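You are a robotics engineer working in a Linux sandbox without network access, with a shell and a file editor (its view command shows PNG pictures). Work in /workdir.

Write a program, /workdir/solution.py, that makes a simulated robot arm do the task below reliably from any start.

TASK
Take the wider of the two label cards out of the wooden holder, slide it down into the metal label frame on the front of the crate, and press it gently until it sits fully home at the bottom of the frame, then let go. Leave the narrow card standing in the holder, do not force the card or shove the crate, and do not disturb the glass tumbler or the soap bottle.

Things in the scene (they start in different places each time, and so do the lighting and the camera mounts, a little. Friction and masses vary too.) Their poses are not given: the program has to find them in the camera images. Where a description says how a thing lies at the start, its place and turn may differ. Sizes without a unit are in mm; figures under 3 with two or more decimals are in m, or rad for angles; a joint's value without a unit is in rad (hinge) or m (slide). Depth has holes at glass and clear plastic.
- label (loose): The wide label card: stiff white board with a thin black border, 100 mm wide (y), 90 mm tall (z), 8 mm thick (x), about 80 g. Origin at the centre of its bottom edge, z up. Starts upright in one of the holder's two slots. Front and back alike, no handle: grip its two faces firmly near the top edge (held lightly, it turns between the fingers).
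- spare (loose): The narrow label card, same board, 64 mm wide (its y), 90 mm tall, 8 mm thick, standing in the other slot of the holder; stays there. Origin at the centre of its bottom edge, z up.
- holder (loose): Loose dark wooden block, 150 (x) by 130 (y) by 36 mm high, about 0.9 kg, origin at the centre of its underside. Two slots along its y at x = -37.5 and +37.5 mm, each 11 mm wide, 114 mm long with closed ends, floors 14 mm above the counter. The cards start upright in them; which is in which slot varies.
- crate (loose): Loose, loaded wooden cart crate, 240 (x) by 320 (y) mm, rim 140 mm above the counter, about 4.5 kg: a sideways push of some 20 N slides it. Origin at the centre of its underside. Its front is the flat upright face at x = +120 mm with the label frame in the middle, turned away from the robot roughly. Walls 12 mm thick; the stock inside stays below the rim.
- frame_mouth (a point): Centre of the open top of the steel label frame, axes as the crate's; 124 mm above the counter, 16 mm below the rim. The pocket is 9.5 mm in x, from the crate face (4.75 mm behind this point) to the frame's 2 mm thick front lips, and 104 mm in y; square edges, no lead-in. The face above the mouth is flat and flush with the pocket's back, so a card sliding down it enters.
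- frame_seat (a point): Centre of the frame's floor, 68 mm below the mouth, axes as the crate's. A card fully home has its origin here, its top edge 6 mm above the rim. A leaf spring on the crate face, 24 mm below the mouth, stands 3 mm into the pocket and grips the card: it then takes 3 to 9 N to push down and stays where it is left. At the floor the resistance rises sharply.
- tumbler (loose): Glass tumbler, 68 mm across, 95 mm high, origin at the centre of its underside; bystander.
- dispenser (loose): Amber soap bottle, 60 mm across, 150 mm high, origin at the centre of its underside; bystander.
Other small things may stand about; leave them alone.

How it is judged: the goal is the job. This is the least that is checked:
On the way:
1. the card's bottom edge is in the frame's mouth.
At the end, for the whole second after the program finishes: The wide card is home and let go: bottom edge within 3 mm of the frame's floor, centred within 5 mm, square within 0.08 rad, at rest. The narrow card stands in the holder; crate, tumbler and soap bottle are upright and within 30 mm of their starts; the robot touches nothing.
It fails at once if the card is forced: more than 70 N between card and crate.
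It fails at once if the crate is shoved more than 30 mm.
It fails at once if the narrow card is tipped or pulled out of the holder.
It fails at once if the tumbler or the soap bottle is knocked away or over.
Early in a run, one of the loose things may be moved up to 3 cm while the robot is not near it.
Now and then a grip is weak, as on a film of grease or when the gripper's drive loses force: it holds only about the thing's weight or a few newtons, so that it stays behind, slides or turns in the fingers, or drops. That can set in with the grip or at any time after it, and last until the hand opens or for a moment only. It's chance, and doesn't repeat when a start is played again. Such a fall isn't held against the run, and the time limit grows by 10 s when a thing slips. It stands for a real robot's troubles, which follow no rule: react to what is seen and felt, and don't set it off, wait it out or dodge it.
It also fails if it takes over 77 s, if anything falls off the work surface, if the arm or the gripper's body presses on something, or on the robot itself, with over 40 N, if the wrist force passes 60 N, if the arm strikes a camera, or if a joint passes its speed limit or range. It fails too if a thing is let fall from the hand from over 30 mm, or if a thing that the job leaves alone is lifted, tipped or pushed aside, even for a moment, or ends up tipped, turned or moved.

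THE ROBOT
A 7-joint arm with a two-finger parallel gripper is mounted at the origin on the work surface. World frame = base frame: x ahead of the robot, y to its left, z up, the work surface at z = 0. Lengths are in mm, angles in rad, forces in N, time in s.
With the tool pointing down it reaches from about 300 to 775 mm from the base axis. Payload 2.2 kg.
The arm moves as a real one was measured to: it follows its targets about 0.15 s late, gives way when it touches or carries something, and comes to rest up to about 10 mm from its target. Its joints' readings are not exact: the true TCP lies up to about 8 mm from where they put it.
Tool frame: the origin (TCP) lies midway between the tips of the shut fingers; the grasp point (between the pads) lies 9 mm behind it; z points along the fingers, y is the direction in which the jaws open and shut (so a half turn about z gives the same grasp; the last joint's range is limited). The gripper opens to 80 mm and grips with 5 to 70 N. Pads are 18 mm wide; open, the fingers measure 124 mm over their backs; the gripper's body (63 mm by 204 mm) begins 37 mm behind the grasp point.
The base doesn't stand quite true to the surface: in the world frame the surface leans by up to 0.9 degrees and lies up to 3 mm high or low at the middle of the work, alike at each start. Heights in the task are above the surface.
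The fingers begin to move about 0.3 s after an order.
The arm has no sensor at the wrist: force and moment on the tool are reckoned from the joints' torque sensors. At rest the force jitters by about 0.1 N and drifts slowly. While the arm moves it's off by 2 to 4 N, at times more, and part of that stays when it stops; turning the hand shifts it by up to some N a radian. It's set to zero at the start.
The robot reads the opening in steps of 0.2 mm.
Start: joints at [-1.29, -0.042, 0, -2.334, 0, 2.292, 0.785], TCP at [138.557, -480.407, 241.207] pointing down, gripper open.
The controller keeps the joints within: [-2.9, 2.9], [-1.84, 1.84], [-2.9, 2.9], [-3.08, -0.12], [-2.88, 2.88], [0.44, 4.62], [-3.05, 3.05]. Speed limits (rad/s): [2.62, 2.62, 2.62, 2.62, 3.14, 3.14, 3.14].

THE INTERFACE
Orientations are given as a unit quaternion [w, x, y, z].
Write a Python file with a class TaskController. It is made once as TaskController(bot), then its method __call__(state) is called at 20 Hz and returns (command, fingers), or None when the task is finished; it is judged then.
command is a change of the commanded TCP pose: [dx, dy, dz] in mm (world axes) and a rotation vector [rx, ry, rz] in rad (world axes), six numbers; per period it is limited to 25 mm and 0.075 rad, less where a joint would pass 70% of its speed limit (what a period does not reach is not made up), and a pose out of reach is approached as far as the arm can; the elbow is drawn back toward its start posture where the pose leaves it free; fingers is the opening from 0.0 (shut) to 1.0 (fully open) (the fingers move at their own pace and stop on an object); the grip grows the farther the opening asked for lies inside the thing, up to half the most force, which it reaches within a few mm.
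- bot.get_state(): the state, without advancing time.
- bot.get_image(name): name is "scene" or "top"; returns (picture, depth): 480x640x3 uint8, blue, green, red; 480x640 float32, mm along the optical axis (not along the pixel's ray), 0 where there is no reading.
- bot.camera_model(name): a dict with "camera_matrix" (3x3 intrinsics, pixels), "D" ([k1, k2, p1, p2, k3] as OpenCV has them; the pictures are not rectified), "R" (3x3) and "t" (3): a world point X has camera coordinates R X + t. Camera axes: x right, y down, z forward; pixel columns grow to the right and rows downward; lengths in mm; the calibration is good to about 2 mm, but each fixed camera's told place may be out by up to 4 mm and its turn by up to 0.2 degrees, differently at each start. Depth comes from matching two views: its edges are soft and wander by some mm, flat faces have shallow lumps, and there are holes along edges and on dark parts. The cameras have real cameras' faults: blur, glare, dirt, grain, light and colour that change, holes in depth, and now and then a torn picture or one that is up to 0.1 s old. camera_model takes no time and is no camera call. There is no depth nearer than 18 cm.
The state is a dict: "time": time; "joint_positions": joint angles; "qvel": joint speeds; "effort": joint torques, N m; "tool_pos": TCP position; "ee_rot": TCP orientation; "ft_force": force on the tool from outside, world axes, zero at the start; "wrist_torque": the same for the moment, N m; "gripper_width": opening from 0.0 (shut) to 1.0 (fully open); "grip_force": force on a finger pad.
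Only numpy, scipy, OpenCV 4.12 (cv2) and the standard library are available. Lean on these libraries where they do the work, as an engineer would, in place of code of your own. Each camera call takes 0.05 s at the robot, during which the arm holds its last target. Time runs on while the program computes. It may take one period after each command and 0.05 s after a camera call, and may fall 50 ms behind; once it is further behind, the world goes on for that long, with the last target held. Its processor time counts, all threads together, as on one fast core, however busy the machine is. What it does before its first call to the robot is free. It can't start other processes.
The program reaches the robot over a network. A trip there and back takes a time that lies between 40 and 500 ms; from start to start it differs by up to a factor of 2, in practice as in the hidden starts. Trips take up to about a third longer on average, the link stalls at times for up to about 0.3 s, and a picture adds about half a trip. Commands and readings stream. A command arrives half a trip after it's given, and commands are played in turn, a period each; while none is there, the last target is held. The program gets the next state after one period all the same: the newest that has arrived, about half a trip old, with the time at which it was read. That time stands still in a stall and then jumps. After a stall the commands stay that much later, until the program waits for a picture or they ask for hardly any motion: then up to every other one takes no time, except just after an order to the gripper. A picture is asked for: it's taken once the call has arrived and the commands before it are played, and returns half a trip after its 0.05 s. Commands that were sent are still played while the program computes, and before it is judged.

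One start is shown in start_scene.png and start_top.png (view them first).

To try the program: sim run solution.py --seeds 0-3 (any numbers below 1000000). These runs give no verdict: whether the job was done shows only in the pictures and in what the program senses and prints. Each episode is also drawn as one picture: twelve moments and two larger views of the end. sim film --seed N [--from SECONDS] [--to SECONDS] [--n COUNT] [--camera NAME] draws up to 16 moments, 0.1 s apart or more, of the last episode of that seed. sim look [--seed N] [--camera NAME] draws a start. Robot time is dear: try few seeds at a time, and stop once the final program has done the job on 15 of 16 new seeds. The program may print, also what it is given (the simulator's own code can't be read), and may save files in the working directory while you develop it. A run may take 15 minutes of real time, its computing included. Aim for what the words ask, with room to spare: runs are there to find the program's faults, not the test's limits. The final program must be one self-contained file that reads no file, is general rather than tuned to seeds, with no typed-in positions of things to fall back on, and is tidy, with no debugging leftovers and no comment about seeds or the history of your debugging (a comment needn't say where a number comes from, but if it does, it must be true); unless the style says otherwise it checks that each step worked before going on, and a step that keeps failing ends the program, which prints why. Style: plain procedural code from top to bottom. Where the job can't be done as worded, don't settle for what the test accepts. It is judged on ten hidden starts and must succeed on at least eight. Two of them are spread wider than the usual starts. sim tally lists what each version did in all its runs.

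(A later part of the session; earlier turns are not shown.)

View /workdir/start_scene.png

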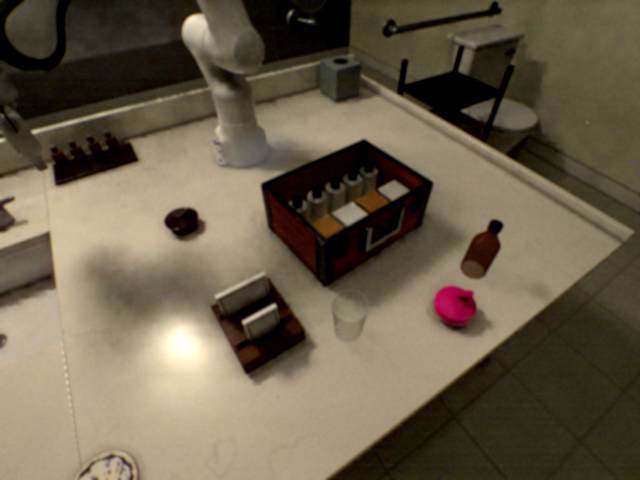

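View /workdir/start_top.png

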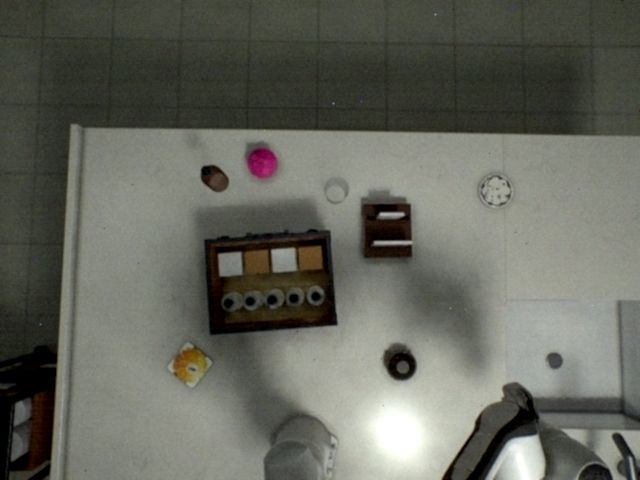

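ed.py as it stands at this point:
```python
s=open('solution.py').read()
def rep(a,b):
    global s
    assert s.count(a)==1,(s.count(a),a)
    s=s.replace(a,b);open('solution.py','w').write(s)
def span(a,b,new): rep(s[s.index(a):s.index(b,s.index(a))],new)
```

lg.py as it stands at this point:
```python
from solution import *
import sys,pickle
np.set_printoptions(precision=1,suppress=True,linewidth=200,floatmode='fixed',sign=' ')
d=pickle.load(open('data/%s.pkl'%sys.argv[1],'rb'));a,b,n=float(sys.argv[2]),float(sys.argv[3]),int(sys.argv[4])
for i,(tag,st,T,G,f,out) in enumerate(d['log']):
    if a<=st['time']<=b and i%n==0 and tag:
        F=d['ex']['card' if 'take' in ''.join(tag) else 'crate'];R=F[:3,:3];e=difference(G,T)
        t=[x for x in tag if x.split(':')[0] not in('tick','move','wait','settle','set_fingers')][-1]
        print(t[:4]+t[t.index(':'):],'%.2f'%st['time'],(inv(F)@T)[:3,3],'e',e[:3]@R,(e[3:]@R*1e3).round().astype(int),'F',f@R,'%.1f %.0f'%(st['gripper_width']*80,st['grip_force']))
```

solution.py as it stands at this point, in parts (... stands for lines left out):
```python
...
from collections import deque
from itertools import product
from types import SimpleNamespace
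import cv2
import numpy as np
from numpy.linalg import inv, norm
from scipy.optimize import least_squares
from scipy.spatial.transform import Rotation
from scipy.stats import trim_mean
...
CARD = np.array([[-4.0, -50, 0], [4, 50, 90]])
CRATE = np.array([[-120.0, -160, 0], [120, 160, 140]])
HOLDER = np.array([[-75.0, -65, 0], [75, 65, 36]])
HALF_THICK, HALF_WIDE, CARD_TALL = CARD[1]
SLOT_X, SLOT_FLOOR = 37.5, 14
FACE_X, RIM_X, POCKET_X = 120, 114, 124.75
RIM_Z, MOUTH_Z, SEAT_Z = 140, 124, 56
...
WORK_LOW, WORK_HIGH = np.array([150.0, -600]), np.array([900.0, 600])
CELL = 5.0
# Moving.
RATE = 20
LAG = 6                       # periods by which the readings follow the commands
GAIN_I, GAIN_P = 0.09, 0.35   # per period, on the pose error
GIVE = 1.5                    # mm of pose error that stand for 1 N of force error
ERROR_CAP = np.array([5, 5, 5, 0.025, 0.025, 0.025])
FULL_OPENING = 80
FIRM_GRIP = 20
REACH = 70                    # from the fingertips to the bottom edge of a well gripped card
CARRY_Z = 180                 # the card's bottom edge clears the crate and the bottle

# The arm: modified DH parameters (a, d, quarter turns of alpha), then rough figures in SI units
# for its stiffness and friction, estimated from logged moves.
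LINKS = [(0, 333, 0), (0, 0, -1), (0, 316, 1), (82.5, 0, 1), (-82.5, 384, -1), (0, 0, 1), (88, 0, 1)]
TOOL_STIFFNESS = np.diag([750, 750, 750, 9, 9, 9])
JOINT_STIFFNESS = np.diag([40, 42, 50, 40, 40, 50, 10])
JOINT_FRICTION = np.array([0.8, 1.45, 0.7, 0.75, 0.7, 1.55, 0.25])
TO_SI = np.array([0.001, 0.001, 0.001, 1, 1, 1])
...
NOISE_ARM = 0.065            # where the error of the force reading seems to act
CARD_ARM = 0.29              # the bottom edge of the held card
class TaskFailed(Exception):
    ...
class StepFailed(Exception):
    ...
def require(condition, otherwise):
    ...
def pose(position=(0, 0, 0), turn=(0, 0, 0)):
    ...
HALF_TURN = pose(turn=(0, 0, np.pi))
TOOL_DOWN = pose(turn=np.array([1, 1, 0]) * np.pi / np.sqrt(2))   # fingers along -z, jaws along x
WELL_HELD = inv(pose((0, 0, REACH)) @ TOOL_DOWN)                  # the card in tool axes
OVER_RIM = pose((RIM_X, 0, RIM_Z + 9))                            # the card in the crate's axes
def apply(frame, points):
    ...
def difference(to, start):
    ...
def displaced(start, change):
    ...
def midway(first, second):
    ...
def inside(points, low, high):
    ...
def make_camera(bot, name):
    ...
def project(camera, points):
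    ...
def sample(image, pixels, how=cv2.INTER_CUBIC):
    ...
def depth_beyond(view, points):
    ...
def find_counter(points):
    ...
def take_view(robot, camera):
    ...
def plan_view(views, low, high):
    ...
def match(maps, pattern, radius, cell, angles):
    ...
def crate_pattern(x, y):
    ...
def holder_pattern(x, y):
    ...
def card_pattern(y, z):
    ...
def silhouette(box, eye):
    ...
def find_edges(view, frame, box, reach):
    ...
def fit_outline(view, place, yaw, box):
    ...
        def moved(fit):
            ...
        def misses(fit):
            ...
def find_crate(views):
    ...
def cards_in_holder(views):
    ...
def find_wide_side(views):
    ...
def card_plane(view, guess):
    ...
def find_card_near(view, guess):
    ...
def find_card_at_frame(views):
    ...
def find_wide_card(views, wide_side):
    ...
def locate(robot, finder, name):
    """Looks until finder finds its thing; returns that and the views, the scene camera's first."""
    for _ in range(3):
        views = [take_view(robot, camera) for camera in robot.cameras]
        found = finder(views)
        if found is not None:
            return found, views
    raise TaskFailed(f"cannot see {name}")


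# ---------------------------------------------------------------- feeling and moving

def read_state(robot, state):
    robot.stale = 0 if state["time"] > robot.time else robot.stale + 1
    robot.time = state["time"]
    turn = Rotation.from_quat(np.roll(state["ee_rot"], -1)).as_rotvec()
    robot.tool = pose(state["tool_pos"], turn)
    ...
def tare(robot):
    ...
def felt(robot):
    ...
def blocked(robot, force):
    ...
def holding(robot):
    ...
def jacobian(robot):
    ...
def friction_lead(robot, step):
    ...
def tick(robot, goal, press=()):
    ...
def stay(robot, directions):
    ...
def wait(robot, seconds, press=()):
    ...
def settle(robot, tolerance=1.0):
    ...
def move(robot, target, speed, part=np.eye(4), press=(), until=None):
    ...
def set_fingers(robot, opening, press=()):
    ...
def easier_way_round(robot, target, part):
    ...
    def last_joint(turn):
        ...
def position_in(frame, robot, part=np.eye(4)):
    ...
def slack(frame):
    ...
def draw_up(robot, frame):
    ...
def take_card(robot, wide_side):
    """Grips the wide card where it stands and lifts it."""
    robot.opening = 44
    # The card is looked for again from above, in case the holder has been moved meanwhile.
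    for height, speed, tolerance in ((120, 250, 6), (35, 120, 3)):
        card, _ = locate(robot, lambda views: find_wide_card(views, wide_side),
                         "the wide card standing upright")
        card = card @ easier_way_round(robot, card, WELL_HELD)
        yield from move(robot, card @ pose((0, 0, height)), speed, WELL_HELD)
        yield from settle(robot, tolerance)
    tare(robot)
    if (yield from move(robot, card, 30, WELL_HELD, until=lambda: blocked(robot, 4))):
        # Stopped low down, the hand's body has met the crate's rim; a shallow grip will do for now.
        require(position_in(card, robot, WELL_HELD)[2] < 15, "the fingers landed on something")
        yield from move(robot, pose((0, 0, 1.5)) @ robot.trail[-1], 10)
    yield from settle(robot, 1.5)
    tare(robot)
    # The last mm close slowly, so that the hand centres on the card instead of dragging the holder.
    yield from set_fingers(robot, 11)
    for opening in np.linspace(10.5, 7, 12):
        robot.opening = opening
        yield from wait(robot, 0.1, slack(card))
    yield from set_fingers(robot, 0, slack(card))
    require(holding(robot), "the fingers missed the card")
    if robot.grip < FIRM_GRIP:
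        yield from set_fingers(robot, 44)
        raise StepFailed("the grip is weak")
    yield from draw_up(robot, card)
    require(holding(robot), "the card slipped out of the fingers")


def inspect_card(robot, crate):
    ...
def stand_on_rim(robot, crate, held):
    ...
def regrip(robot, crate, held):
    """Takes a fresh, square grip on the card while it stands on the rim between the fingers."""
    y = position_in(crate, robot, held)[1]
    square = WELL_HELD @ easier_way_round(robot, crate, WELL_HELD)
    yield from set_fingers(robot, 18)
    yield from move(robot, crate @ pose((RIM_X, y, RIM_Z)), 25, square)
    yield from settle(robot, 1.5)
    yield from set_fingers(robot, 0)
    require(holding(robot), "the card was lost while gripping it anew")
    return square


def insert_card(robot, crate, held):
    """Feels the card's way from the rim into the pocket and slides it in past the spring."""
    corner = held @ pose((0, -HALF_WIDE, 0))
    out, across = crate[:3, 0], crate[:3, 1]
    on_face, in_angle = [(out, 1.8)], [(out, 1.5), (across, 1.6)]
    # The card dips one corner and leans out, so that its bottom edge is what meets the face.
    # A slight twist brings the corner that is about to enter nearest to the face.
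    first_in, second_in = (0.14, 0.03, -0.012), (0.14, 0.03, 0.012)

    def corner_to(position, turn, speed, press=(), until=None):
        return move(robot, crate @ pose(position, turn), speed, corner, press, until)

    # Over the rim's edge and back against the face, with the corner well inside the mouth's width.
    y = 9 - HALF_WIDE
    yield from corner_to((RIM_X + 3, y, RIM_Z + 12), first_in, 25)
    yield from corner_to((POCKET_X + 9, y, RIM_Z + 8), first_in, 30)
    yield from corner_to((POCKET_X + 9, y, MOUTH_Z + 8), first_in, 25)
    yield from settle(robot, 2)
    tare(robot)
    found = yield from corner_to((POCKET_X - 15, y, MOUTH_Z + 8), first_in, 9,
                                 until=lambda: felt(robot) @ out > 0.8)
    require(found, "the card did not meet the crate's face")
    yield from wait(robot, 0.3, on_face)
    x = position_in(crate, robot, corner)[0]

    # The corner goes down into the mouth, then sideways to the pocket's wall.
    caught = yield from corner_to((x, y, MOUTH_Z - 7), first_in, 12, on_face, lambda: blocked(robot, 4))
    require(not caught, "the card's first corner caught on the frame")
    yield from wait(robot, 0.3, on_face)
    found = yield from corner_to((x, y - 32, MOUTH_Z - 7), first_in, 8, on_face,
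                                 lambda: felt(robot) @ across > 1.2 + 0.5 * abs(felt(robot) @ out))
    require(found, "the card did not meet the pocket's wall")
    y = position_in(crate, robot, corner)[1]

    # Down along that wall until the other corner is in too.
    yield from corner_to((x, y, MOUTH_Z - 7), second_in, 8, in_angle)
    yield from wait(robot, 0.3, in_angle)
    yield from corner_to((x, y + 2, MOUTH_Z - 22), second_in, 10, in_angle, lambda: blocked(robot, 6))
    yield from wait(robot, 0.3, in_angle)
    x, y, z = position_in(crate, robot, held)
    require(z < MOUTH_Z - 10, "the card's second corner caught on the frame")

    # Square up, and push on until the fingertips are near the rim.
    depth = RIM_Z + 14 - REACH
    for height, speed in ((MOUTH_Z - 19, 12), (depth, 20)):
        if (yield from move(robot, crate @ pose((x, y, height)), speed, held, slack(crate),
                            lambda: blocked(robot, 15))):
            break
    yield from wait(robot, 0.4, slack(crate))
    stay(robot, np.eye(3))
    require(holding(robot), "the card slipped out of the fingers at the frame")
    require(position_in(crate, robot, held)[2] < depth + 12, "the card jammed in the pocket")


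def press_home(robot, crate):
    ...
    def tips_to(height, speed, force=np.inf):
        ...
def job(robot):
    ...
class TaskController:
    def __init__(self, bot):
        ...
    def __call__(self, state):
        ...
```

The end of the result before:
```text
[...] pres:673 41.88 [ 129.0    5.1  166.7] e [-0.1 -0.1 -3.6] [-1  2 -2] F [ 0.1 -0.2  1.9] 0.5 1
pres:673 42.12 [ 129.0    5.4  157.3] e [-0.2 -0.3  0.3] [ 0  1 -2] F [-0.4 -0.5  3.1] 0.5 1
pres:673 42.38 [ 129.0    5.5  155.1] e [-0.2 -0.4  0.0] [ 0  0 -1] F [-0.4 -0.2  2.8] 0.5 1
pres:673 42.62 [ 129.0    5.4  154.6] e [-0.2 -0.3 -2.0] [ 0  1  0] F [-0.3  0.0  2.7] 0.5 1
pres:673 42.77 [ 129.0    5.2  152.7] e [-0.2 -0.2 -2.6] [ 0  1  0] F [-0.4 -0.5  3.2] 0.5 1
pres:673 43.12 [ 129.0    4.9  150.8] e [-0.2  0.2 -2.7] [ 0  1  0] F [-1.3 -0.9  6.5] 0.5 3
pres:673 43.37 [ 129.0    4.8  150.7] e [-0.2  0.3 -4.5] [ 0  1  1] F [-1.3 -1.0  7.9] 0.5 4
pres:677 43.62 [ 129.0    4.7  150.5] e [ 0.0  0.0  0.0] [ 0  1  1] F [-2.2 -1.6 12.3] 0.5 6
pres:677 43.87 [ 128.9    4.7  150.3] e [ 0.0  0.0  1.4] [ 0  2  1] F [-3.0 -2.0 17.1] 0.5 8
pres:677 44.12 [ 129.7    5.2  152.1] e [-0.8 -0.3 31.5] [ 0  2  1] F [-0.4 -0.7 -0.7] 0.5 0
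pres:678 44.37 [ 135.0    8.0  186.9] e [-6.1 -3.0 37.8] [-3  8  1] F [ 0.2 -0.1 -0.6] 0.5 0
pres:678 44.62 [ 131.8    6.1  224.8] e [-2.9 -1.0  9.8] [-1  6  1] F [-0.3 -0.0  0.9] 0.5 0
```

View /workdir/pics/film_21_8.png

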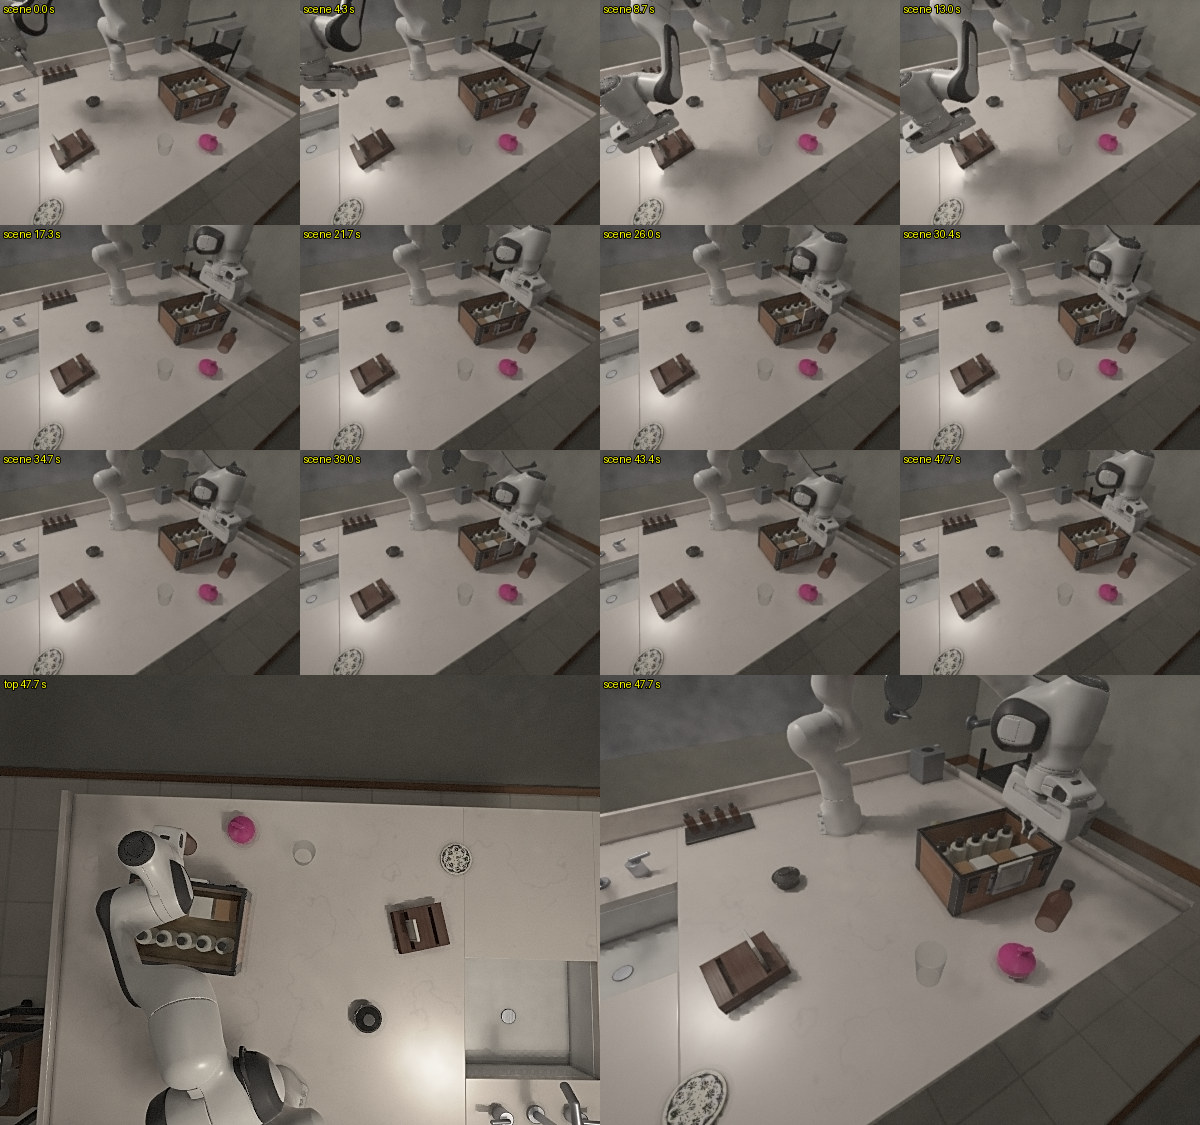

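```bash
cd /workdir; python3 - <<'E'
from ed import *
span("    # The last mm close slowly","    yield from draw_up(robot, card)",'''    for _ in range(3):
        # The last mm close slowly, so that the hand centres on the card and leaves the holder be.
        yield from set_fingers(robot, 11)
        for opening in np.linspace(10.5, 6, 10):
            robot.opening = opening
            yield from wait(robot, 0.1, slack(card))
        yield from set_fingers(robot, 0, slack(card))
        yield from wait(robot, 0.2, slack(card))
        require(holding(robot), "the fingers missed the card")
        if robot.grip > FIRM_GRIP:
            break
        print("The grip is weak: gripping again.")
        yield from set_fingers(robot, 30)
    require(holding(robot), "the grip stays weak")
''')
rep("FIRM_GRIP = 20","FIRM_GRIP = 22")
rep("on_face, in_angle = [(out, 1.8)], [(out, 1.5), (across, 1.6)]","down_face, along_face, in_angle = [(out, 2.6)], [(out, 2.0)], [(out, 1.8), (across, 1.6)]")
rep("    yield from wait(robot, 0.3, on_face)\n    x =","    yield from wait(robot, 0.3, along_face)\n    x =")
rep("12, on_face, lambda","12, down_face,\n                                  lambda")
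rep("0.3, on_face)","0.3, down_face)")
rep("8, on_face,","8, along_face,")
rep('''    y = position_in(crate, robot, held)[1]
    square''','''    print("The grip is in doubt: gripping again on the rim.")
    y = position_in(crate, robot, held)[1]
    square''')
E
cat > mkinj.py <<'E'
import sys
s=open('solution.py').read()
def line(t): return s[:s.index(t)].count('\n')+1
for n,(trig,op,delay) in dict(A=('inspect_card:',7.85,10),B=('insert_card:%d'%line('caught = yield'),7.8,0),C=('insert_card:%d'%line('if (yield from move(robot, crate @ pose((x, y, height))'),7.8,0),D=('insert_card:%d'%line('yield from corner_to((x, y + 2'),12,8),E=('draw_up:',10,0)).items():
    open('inj%s.py'%n,'w').write(s+open('harness.py').read()+'''
_S = dict(n=0, done=False)
_rs = read_state
def read_state(r, st):
    _rs(r, st)
    if _S['n'] and not _S['done']:
        r.grip = 35
        if %r > 9 and r.width > 9: r.width = 0
def _inject(r, out, tag):
    if not _S['done'] and (_S['n'] or any(t.startswith(%r) for t in tag)):
        _S['n'] += 1
        if r.opening > 0: _S['done'] = True
        elif _S['n'] > %d: return out[0], %r / 80
    return out
'''%(op,trig,delay,op))
E
python3 mkinj.py; sim run injA.py --seeds 9; sim run injB.py --seeds 10; sim run injC.py --seeds 11; sim run injD.py --seeds 12
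```

```text
seed 9: ran (45.39 s, 2.7 s of it while the program computed)
  peaks (forces smoothed over 0.04 s; joint_speed as a share of its limit): {'wrist_N': 17.2, 'joint_speed': 0.3}
  printed:
     crate [463.52 165.01   3.76] [ 6.84  1.97 -0.13] card [ 465.6  -279.81   86.24] card [ 462.55 -279.32   85.25] crate [463.64 165.04   3.7 ] [ 6.67  1.75 -0.1 ] seen [-3.29 12.8   0.04  0.04]
    The card is home: its top edge is 5.9 mm above the rim.
    moved holder, crate: [0.08 0.21 0.  ] [ 0.15  0.24 -0.  ]
    stand@21(114.0 -0.0 210.1) job@21(114.0 1.0 140.1) inser@25(121.7 -41.5 132.2) inser@29(121.9 -52.4 117.1) inser@32(121.3 -3.2 109.0) inser@34(124.9 -1.2 82.2) press@34(125.2 -1.8 152.3) press@36(126.1 -1.2 144.5) press@41(125.1 0.4 150.4)
    log run11_466 end 42.4
seed 9 drawn, picture: /workdir/pics/film_22_9.png
1 run
seed 10: ran (50.48 s, 2.55 s of it while the program computed)
  peaks (forces smoothed over 0.04 s; joint_speed as a share of its limit): {'wrist_N': 20.61, 'joint_speed': 0.26}
  printed:
     crate [451.21 122.41  17.91] [-1.13 -2.41 -0.11] card [ 435.72 -413.27  164.34] card [ 436.16 -413.22  164.45] crate [451.01 122.47  17.82] [-1.11 -2.68  0.12] seen [-5.67  0.    0.    0.  ]
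    The grip is in doubt: gripping again on the rim.
    The card is home: its top edge is 6.6 mm above the rim.
    moved holder, crate: [-0.4  1.7  0. ] [-0.35  0.49  0.  ]
    stand@23(113.8 -0.1 210.1) regri@23(113.9 -0.1 140.1) job@25(114.9 0.0 140.2) inser@30(123.5 -40.8 132.9) inser@34(122.9 -56.6 118.4) inser@36(122.7 -6.6 110.1) inser@39(124.9 -5.4 82.8) press@39(124.9 -5.1 153.0) press@41(125.2 -4.4 142.9) press@46(125.4 -2.4 149.4)
    log run12_450 end 47.2
seed 10 drawn, picture: /workdir/pics/film_23_10.png
1 run
seed 11: ran (47.51 s, 2.38 s of it while the program computed)
  peaks (forces smoothed over 0.04 s; joint_speed as a share of its limit): {'wrist_N': 16.24, 'joint_speed': 0.33}
  printed:
     crate [506.24  48.79 -78.51] [-4.07  2.35 -0.36] card [ 395.42 -251.41  133.91] card [ 398.63 -248.89  140.35] crate [508.31  46.78 -78.53] [-5.71  4.52 -0.27] seen [-8.29 13.6   3.14  0.08]
    The card is home: its top edge is 5.9 mm above the rim.
    moved holder, crate: [4.   2.81 0.01] [ 0.34 -0.35  0.  ]
    stand@23(112.8 -0.3 215.2) job@23(112.9 -0.5 145.2) inser@27(119.9 -40.9 132.2) inser@31(120.0 -56.2 117.3) inser@33(119.9 -3.8 109.0) inser@36(122.6 -1.8 80.8) press@36(122.7 -1.3 156.0) press@38(122.1 -1.4 146.0) press@43(122.2 -0.4 151.9)
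    log run13_505 end 44.5
seed 11 drawn, picture: /workdir/pics/film_24_11.png
1 run
seed 12: stopped at 77.00 s: out of time (77.0 s, 3.31 s of it while the program computed)
  peaks (forces smoothed over 0.04 s; joint_speed as a share of its limit): {'wrist_N': 16.28, 'joint_speed': 0.45}
  printed:
     crate [489.77 101.24 -63.98] [-1.54  2.71 -0.13] card [ 404.5  -307.36 -239.77] card [ 409.9  -303.01 -239.68] crate [489.92 101.27 -64.17] [-1.58  2.75  0.08] seen [-2.85  9.   -2.    0.  ]
    Backing off at 34 s: the card slipped out of the fingers at the frame.
     crate [489.84 101.11 -64.05] [-1.36  2.81  0.06] card [592.07  26.28 -64.02] crate [489.77 101.26 -64.01] [-1.39  2.77 -0.06] card [592.19  26.21 -64.04] crate [489.89 101.28 -64.12] [-1.51  2.69 -0.  ] seen [-1.41  5.28  2.44  0.14]
    The grip is in doubt: gripping again on the rim.
    stand@23(113.9 0.2 209.1) job@23(114.0 0.2 139.1) inser@25(130.3 -38.1 132.2) inser@28(123.1 -48.5 117.1) inser@31(124.8 -3.3 108.7) stand@54(113.6 3.6 210.6) regri@54(113.7 -0.1 140.9) job@57(112.3 1.4 140.5) inser@59(132.8 -38.1 132.2) inser@62(123.5 -49.6 117.5) inser@66(123.4 2.5 109.9) inser@68(125.2 3.7 83.3) press@68(124.9 3.9 153.8) press@70(124.2 4.0 146.4) press@75(124.5 3.9 152.3)
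    log run14_489 end 75.7
    The card is home: its top edge is 6.0 mm above the rim.
seed 12 drawn, picture: /workdir/pics/film_25_12.png
1 run
```

```bash
cd /workdir; python3 lg.py run14_489 22.5 29 3; echo; python3 lg.py run11_466 14 36 30; echo; python3 lg.py run12_450 11 42 25; echo;  python3 lg.py run13_505 6.5 14.5 4; sim film --seed 11 --from 4 --to 15 --n 6
```

View /workdir/pics/film_24_11.png

```text
inse:616 22.53 [120.4  -3.5 211.1] e [ 0.0  0.0  0.0] [ 0  1  1] F [-0.5 -0.4  2.5] 7.6 35
inse:616 22.68 [120.4  -3.3 211.0] e [-0.0 -0.2  0.2] [-1  2  1] F [-0.5 -0.9  3.8] 7.6 35
inse:616 22.83 [121.9  -3.2 212.0] e [-0.5 -0.4  2.3] [ 4  0  1] F [ 0.1 -0.7  1.7] 7.6 35
inse:616 22.98 [124.2  -2.9 214.1] e [-1.4 -1.0  4.8] [ 7  0  0] F [ 0.1  0.4  0.5] 7.6 35
inse:617 23.13 [126.2  -3.7 218.2] e [-2.0 -0.6  5.3] [ 11   1   1] F [ 0.1  0.1 -0.4] 7.6 35
inse:617 23.28 [127.3  -4.8 224.9] e [-1.6  0.1  3.1] [ 11   1   1] F [-1.8 -0.1  0.6] 7.6 35
inse:617 23.43 [129.1  -5.5 227.3] e [ 0.1  0.6  1.4] [ 10   1   0] F [ 0.1 -0.7  0.3] 7.6 35
inse:617 23.57 [130.0  -5.2 226.9] e [ 3.8  0.4  0.7] [ 9  1  0] F [-0.0 -0.7  0.3] 7.6 35
inse:618 23.73 [134.9  -6.4 226.4] e [ 3.4  1.5  0.1] [ 3  0  2] F [-0.5 -1.8 -0.5] 7.6 35
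inse:618 23.88 [141.6  -7.3 224.8] e [ 1.3  2.5  0.6] [-1  0  3] F [ 0.2 -2.1  0.5] 7.6 35
inse:618 24.03 [141.5  -6.3 220.2] e [ 1.4  1.5  1.5] [-2 -3  0] F [-0.2 -1.4 -0.6] 7.6 35
inse:618 24.18 [141.1  -4.8 217.1] e [ 1.8 -0.0  0.9] [-2 -3 -2] F [ 0.6 -1.9 -0.2] 7.6 35
inse:619 24.33 [141.7  -4.5 215.1] e [ 1.2 -0.4 -0.8] [-2 -2 -1] F [-1.2 -1.5  1.0] 7.6 35
inse:619 24.48 [142.2  -4.3 212.3] e [ 0.7 -0.6 -1.6] [-2 -2 -1] F [-1.6  0.4  1.2] 7.6 35
inse:621 24.63 [142.6  -4.2 209.2] e [ 0.3 -0.7  0.2] [-1 -2  0] F [ 0.2 -0.2  0.0] 7.6 35
inse:621 24.78 [142.9  -4.1 209.1] e [ 0.0 -0.8  0.3] [-2 -1  0] F [-0.2 -0.5  0.7] 7.6 35
inse:621 24.93 [143.1  -3.6 209.4] e [-1.1 -1.3 -0.0] [-3  1  0] F [ 0.2 -0.6  0.0] 7.6 35
inse:624 25.08 [141.9  -2.5 209.8] e [ 1.0 -0.7 -0.2] [-4  1 -3] F [ 0.7  0.2 -0.7] 7.6 35
inse:624 25.23 [139.9  -2.1 209.7] e [ 3.1 -1.1 -0.1] [-3 -1 -4] F [ 1.5  1.4 -0.8] 7.6 35
inse:628 25.38 [139.0  -2.5 209.8] e [ 0.4 -0.8 -0.2] [-3 -1 -5] F [ 2.1  1.5 -1.4] 7.6 35
inse:628 25.53 [138.5  -2.9 209.2] e [ 0.9 -0.4 -0.2] [-2 -1 -4] F [ 2.2  0.5 -1.2] 7.6 35
inse:628 25.68 [137.4  -3.8 207.2] e [ 2.0  0.3 -0.0] [-1 -3 -4] F [ 2.0  0.4  0.2] 7.6 35
inse:628 25.83 [137.0  -4.4 205.8] e [ 2.5  0.7 -0.4] [-1 -2 -3] F [ 2.0 -0.2 -0.1] 7.6 35
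inse:628 25.98 [136.7  -4.8 204.5] e [ 2.7  0.9 -0.9] [-1 -1 -2] F [ 1.8 -0.4  0.2] 7.6 35
inse:628 26.13 [136.7  -5.0 202.6] e [ 2.8  0.9 -0.9] [-1  0 -2] F [-0.2  0.0  0.3] 7.6 35
inse:628 26.28 [136.6  -5.3 200.2] e [ 2.9  1.0 -0.4] [ 0  0 -1] F [-1.7  1.3  0.4] 7.6 35
inse:628 26.43 [135.6  -5.8 198.0] e [ 3.9  1.4  0.0] [ 1 -1 -1] F [-0.4  0.8 -0.3] 7.6 35
inse:631 26.58 [134.0  -5.5 196.2] e [ 5.5  0.9  0.0] [ 1 -1 -3] F [-0.1  1.0  0.2] 7.6 35
inse:631 26.74 [133.0  -5.4 194.9] e [ 6.5  0.5 -0.5] [ 0  0 -3] F [ 0.4  0.8  0.0] 7.6 35
inse:632 26.88 [132.7  -5.0 194.5] e [ 0.1  0.1 -0.1] [ 0  1 -4] F [ 1.2  0.9  0.1] 7.6 35
inse:632 27.03 [132.7  -4.6 194.6] e [ 0.1 -0.2 -0.2] [-1  2 -1] F [ 1.7  0.1 -0.5] 7.6 35
inse:632 27.18 [132.8  -4.6 194.7] e [ 0.3 -1.4 -0.3] [-1  3 -1] F [ 1.6 -0.5 -0.6] 7.6 35
inse:632 27.33 [132.6  -5.1 194.6] e [ 0.7 -2.1 -0.2] [-1  2  0] F [ 1.4 -0.7 -1.0] 7.6 35
inse:632 27.48 [133.0  -7.0 194.4] e [ 0.5 -1.4  0.0] [ 0  1  3] F [ 1.0 -0.5 -0.8] 7.6 35
inse:632 27.63 [133.1  -8.9 194.3] e [ 0.7 -0.6  0.1] [ 0  1  6] F [ 1.4  0.8 -0.6] 7.6 35
inse:632 27.78 [132.5  -9.8 194.5] e [ 1.5 -0.9 -0.1] [ 1  0  6] F [ 1.4  0.5 -0.1] 7.6 35
inse:632 27.93 [132.1 -10.6 194.6] e [ 2.1 -1.3 -0.2] [ 1  0  5] F [ 1.6  0.4 -0.5] 7.6 35
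inse:638 28.07 [132.4 -12.3 194.5] e [ 0.0  0.0  0.0] [ 2  0  4] F [-0.5  1.6 -0.1] 7.6 35
inse:638 28.23 [132.7 -13.9 194.4] e [-0.3  1.6  0.1] [ 2  0  4] F [ 0.9  0.7  0.5] 7.6 35
inse:638 28.38 [132.7 -14.4 194.3] e [ 0.4  2.1  0.2] [ 2  0  4] F [ 0.7  0.7  0.1] 7.6 35
inse:638 28.53 [132.9 -14.8 194.3] e [ 1.1  2.5  0.2] [ 2  0  3] F [ 0.3  0.1  0.1] 7.6 35
inse:638 28.68 [133.3 -15.7 194.2] e [ 1.8  3.4  0.2] [ 3  0  3] F [-1.1  0.4  0.4] 7.6 35
inse:638 28.83 [133.3 -16.4 194.1] e [ 2.8  4.1  0.4] [ 4 -2  3] F [-0.8 -0.0  0.1] 7.6 35
inse:639 28.98 [133.2 -16.6 194.0] e [ 3.9  4.3  0.5] [ 4 -2  3] F [-0.9 -0.2  0.4] 7.6 35

insp:552 14.68 [   5.9 -362.2  251.2] e [  2.7  14.6   0.4] [ -4 -16 131] F [ 0.3 -0.3 -0.2] 7.6 35
insp:553 16.18 [109.3  -3.2 250.2] e [ 3.9  0.9 -0.3] [ -8 -13  59] F [ 2.5 -0.1  0.2] 8.0 3
stan:582 19.27 [117.0 -11.7 219.8] e [-0.1  0.7 -0.9] [ 5  2 -2] F [-0.0  0.2 -0.4] 8.0 3
inse:616 20.76 [117.1 -10.1 209.9] e [-0.2 -0.0  0.1] [-1  2  0] F [-0.8  0.2  6.2] 8.0 4
inse:618 22.27 [138.9 -11.2 216.5] e [ 0.5 -1.1  0.2] [-7 -6 -1] F [ 0.5 -1.2  0.5] 8.0 3
inse:621 23.77 [140.9 -12.5 208.7] e [-2.4  0.2 -0.7] [-2  3  0] F [-0.1  0.4 -0.1] 8.0 3
inse:624 25.27 [127.4 -12.6 208.1] e [ 1.2 -0.2 -0.1] [ 3  6 -3] F [ 1.5  0.1 -0.4] 8.0 8
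inse:631 26.76 [126.4 -13.2 196.2] e [ 0.9  0.8 -1.9] [ 2  1  2] F [ 2.7  0.0  1.4] 8.1 11
inse:632 28.27 [127.7 -20.4 192.6] e [-0.9 -0.7  0.5] [-2 -1  2] F [ 1.6  0.7  0.2] 8.0 8
inse:640 29.77 [125.8 -28.2 194.7] e [ 0.2 -0.1 -1.6] [ 0  1 -2] F [ 2.5  1.4  2.7] 8.1 13
inse:641 31.27 [126.3 -24.4 179.2] e [-0.0  2.0  0.3] [ 1 -3 -1] F [ 2.3  0.9  1.9] 8.1 12
inse:648 32.76 [126.6 -14.4 177.3] e [-2.0 -1.2 -1.9] [-5 -3 -2] F [ 1.3  0.6  1.6] 8.1 9
pres:667 34.27 [128.2 -11.8 151.8] e [-0.0 -0.1  0.3] [ 4 -4  2] F [-0.1  0.2  2.3] 8.0 6
pres:673 35.77 [129.0 -11.2 144.4] e [ 0.0 -0.0  0.0] [ 1 -2  0] F [-1.0 -0.6  4.1] 16.1 2

take:529 11.11 [-0.9 -0.8 70.4] e [-0.0 -0.0 -0.4] [ 1 -2  0] F [-0.2 -0.4  0.7] 10.9 0
take:531 12.36 [-3.9 -0.6 71.1] e [ 0.0  0.0 -1.1] [-2  1  0] F [ 0.7  0.5 -0.9] 7.6 34
draw:502 13.62 [-5.5 -1.9 91.8] e [-0.0 -0.0  4.1] [ 3 -4  0] F [ 0.2 -0.2 -1.0] 7.8 15
insp:552 14.87 [-108.5 -527.5  260.7] e [ 4.4  7.5 -9.6] [  3   4  30] F [-0.1  1.5 -1.0] 7.8 15
insp:552 16.11 [  -2.4 -280.1  257.6] e [24.8 61.3 -7.1] [  1 -17 226] F [-0.1  0.8 -1.3] 7.8 15
insp:553 17.36 [ 111.7    2.7  257.0] e [ 2.5 -2.7 -7.0] [-29 -10  24] F [-1.2 -0.1 -1.2] 7.8 15
insp:571 20.12 [112.6  -2.0 249.8] e [ 1.8  2.0 -0.8] [15  2 -4] F [-1.9 -0.0 -0.7] 7.8 15
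stan:580 21.82 [119.8  -1.0 219.9] e [-0.2  0.5 -0.9] [ 3 -4  0] F [-2.2  0.5 -1.5] 7.8 15
stan:582 23.07 [116.6  -0.8 210.7] e [ 0.5  0.2 -0.2] [ 0 -1  0] F [ 0.7 -1.0  1.1] 7.8 15
regr:597 24.31 [118.0  -0.7 209.5] e [-1.0  0.0  0.5] [ 0  4  0] F [ 0.2 -0.4  1.4] 18.0 0
inse:616 25.57 [120.3  -2.0 217.6] e [-0.3  0.8  1.8] [ 12   4   1] F [-0.4 -0.5 -0.3] 7.6 35
inse:618 26.82 [137.9  -0.6 217.8] e [ 1.7 -1.3 -3.2] [ 2 -5 -3] F [ 1.0 -2.3  0.7] 7.6 35
inse:621 27.93 [141.3  -2.2 208.7] e [-1.7  0.3 -0.2] [-1  5  0] F [-0.3 -0.3 -0.0] 7.6 35
inse:624 29.32 [130.1  -2.0 209.4] e [ 0.0  0.0  0.0] [-2 -4  0] F [ 1.2  0.0  0.2] 7.6 35
inse:628 30.57 [127.3  -1.8 202.2] e [ 1.9 -0.1 -1.7] [-1  0 -1] F [ 3.0 -0.4  1.9] 8.0 9
inse:632 31.82 [128.3  -5.3 192.0] e [-0.3  0.7  1.5] [-2 -1  4] F [ 1.6  0.1  0.7] 8.0 8
inse:632 33.06 [128.6 -11.9 194.0] e [-0.1 -2.8 -0.5] [-3  0 -2] F [ 2.3 -0.4  0.7] 8.0 6
inse:640 34.33 [127.5 -20.6 192.7] e [ 0.0 -0.0  0.8] [-4 -1  5] F [ 2.0  1.7  3.5] 8.0 8
inse:640 35.58 [127.3 -18.6 184.3] e [ 0.7  1.4 -0.6] [ 3  0 -1] F [ 1.9  1.9  3.5] 8.0 8
inse:648 36.82 [129.1 -13.5 177.8] e [-1.8 -0.2 -0.2] [-16  -5  -2] F [ 1.3 -0.9  2.6] 8.0 6
inse:648 38.02 [128.1  -5.9 169.8] e [-2.2 -1.3 -3.6] [ 10   3   2] F [ 0.1  1.1  2.8] 8.0 6
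pres:667 39.33 [128.1  -5.7 153.0] e [-0.0  0.0 -0.0] [ 4  0  1] F [ 0.6  0.5  2.1] 8.0 6
pres:669 40.57 [128.3  -5.0 142.9] e [-0.2 -0.7 -0.1] [-2 -1 -1] F [-0.7  0.1  3.8] 16.1 2
pres:675 41.82 [133.7  -7.1 201.0] e [-5.6  1.5 10.8] [  1  10   0] F [ 0.1 -0.3  0.8] 36.0 0

take:515 6.71 [ -3.2  -3.3 185.1] e [ 0.2  6.1  4.9] [-1  9 -4] F [-0.0  0.7  0.7] 43.9 0
take:515 6.91 [ -1.4   1.0 179.4] e [-1.3  1.4  0.5] [-10  11  -5] F [-0.4  0.8  1.7] 43.9 0
take:515 7.10 [   1.3    3.7  151.5] e [-2.8 -2.4 -4.1] [-11  13  -9] F [-0.0  0.4  0.6] 43.9 0
take:516 7.31 [   2.2    2.3  112.6] e [-2.5 -1.9  2.5] [-13  18 -10] F [-0.4  0.3  0.4] 43.9 0
take:516 7.51 [  1.8   0.6  97.9] e [-1.8 -0.6  7.1] [ -8  18 -11] F [-0.0  0.9 -0.7] 43.9 0
take:516 7.71 [ -1.6  -3.2 104.1] e [ 1.6  3.2  0.9] [ 7  8 -9] F [-0.3  0.6  0.4] 43.9 0
take:516 7.90 [ -1.4  -4.0 107.6] e [ 1.4  4.0 -2.6] [ 12   3 -11] F [-0.3  1.0 -0.1] 43.9 0
take:516 8.11 [  0.0  -1.2 105.4] e [-0.0  1.2 -0.4] [  5   3 -12] F [-0.1  0.9  1.0] 43.9 0
take:518 8.31 [ -0.5  -0.5 105.0] e [ 0.5  0.5 -0.0] [  4   2 -12] F [ 0.3  0.2 -0.0] 43.9 0
take:518 8.51 [   1.0    0.5  101.8] e [-1.0 -0.5 -1.4] [-5 -2  1] F [-0.1 -0.0 -0.8] 43.9 0
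take:518 8.71 [  1.9   1.9  95.3] e [-1.9 -1.9 -0.9] [-13  -1   5] F [ 0.0 -0.7 -0.5] 43.9 0
take:518 8.91 [  0.1   1.4  89.3] e [-0.1 -1.4 -1.0] [-8 -1  9] F [ 0.0 -0.3 -0.4] 43.9 0
take:518 9.10 [  0.3   0.7  83.5] e [-0.3 -0.7 -1.4] [-4 -1  8] F [ 0.2 -0.5 -0.1] 43.9 0
take:522 9.31 [  0.9   0.5  77.5] e [-0.9 -0.5 -1.4] [-3 -1  8] F [-0.1 -0.3  0.4] 43.9 0
take:522 9.51 [  0.5   0.7  71.5] e [-0.5 -0.7 -1.5] [-2  0  8] F [-0.0 -0.6 -0.6] 43.9 0
take:526 9.71 [-0.5 -0.1 70.1] e [ 0.5  0.1 -0.1] [-1  0 -2] F [-0.3 -0.3  0.9] 43.9 0
take:526 9.91 [-1.0 -0.4 70.4] e [ 1.0  0.4 -0.4] [ 0 -1 -4] F [-0.2 -0.5  1.2] 43.9 0
take:526 10.11 [-1.3 -0.3 70.4] e [ 1.3  0.3 -0.4] [ 0 -1 -3] F [-0.3 -0.6  1.3] 39.3 0
take:526 10.30 [-1.1 -0.4 70.4] e [ 1.1  0.4 -0.4] [ 0 -2 -4] F [-0.2 -0.5  1.7] 20.9 0
take:526 10.51 [-0.7 -0.5 70.3] e [ 0.7  0.5 -0.3] [ 0 -2 -4] F [-0.4 -0.2  0.9] 11.2 0
take:529 10.71 [-0.6 -0.5 70.3] e [-0.0 -0.0 -0.3] [ 0 -1 -1] F [-0.2 -0.1  0.6] 11.1 0
take:529 10.91 [-0.9 -0.4 70.3] e [ 0.1 -0.0 -0.3] [ 0 -1  0] F [-0.1  0.0  0.4] 11.1 0
take:529 11.10 [-0.9 -0.4 70.3] e [-0.0  0.0 -0.3] [ 0 -1  0] F [-0.0  0.1  0.5] 10.2 0
take:529 11.30 [-1.2 -0.3 70.3] e [ 0.2 -0.0 -0.3] [ 0 -1  1] F [-0.6 -0.0  0.4] 9.2 3
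take:529 11.51 [-2.7  0.1 70.3] e [ 0.3 -0.1 -0.3] [ 0 -1  3] F [-0.9  0.2 -0.6] 8.3 11
take:530 11.71 [-3.3  0.4 70.3] e [ 0.4 -0.2 -0.3] [ 1 -1  2] F [-0.8  0.3 -0.2] 7.8 31
take:530 11.91 [-3.4  0.4 70.2] e [ 0.5 -0.2 -0.2] [ 1  0  1] F [-0.7  0.1  0.1] 7.8 34
take:530 12.10 [-3.5  0.5 70.2] e [ 0.6 -0.3 -0.2] [ 1  0  1] F [-0.7 -0.0  0.7] 7.8 34
take:531 12.31 [-3.6  0.5 70.2] e [ 0.1 -0.0 -0.2] [ 1  0  1] F [-0.4  0.2  0.6] 7.8 34
draw:499 12.50 [-3.7  0.5 70.2] e [ 0.0 -0.0 -0.2] [ 1  0  0] F [-0.3  0.2  0.6] 7.8 34
draw:499 12.70 [-4.3  0.4 70.7] e [ 0.7  0.1  2.4] [ 1 -1  0] F [ 0.0  0.9 -2.4] 7.6 34
draw:499 12.91 [-4.5  0.2 75.1] e [ 0.9  0.3  4.0] [ 0 -2  0] F [ 0.1 -0.1 -2.3] 7.6 34
draw:499 13.11 [-4.4 -0.3 83.6] e [ 0.8  0.8  1.6] [ 0 -2  0] F [-0.2  0.0 -0.8] 7.6 34
draw:499 13.31 [-4.5 -0.3 90.7] e [ 0.9  0.7  0.7] [ 0 -2  0] F [ 0.3  0.0 -1.1] 7.6 34
draw:502 13.51 [-4.6 -0.1 94.3] e [ 0.1 -0.0  3.1] [ 0 -2 -2] F [ 0.1  0.1 -1.0] 7.6 34
draw:502 13.71 [-4.6 -0.2 99.8] e [ 0.1  0.1  3.6] [ 0 -3 -3] F [ 0.2  0.5 -1.9] 7.6 34
draw:502 13.91 [ -5.3  -2.0 112.8] e [  0.7   1.9  16.9] [ 0 -3 -2] F [-0.0  0.5 -2.6] 7.6 34
draw:502 14.10 [ -7.5  -7.6 149.3] e [  3.0   7.4  24.9] [ 0 -5 -2] F [ 0.2 -0.3 -0.6] 7.6 34
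insp:552 14.31 [ 145.7 -288.0  215.8] e [-7.6 -1.7 14.3] [ 8  6 -1] F [-0.2 -0.3 -1.0] 7.6 34
picture: /workdir/pics/part_1_11.png
```

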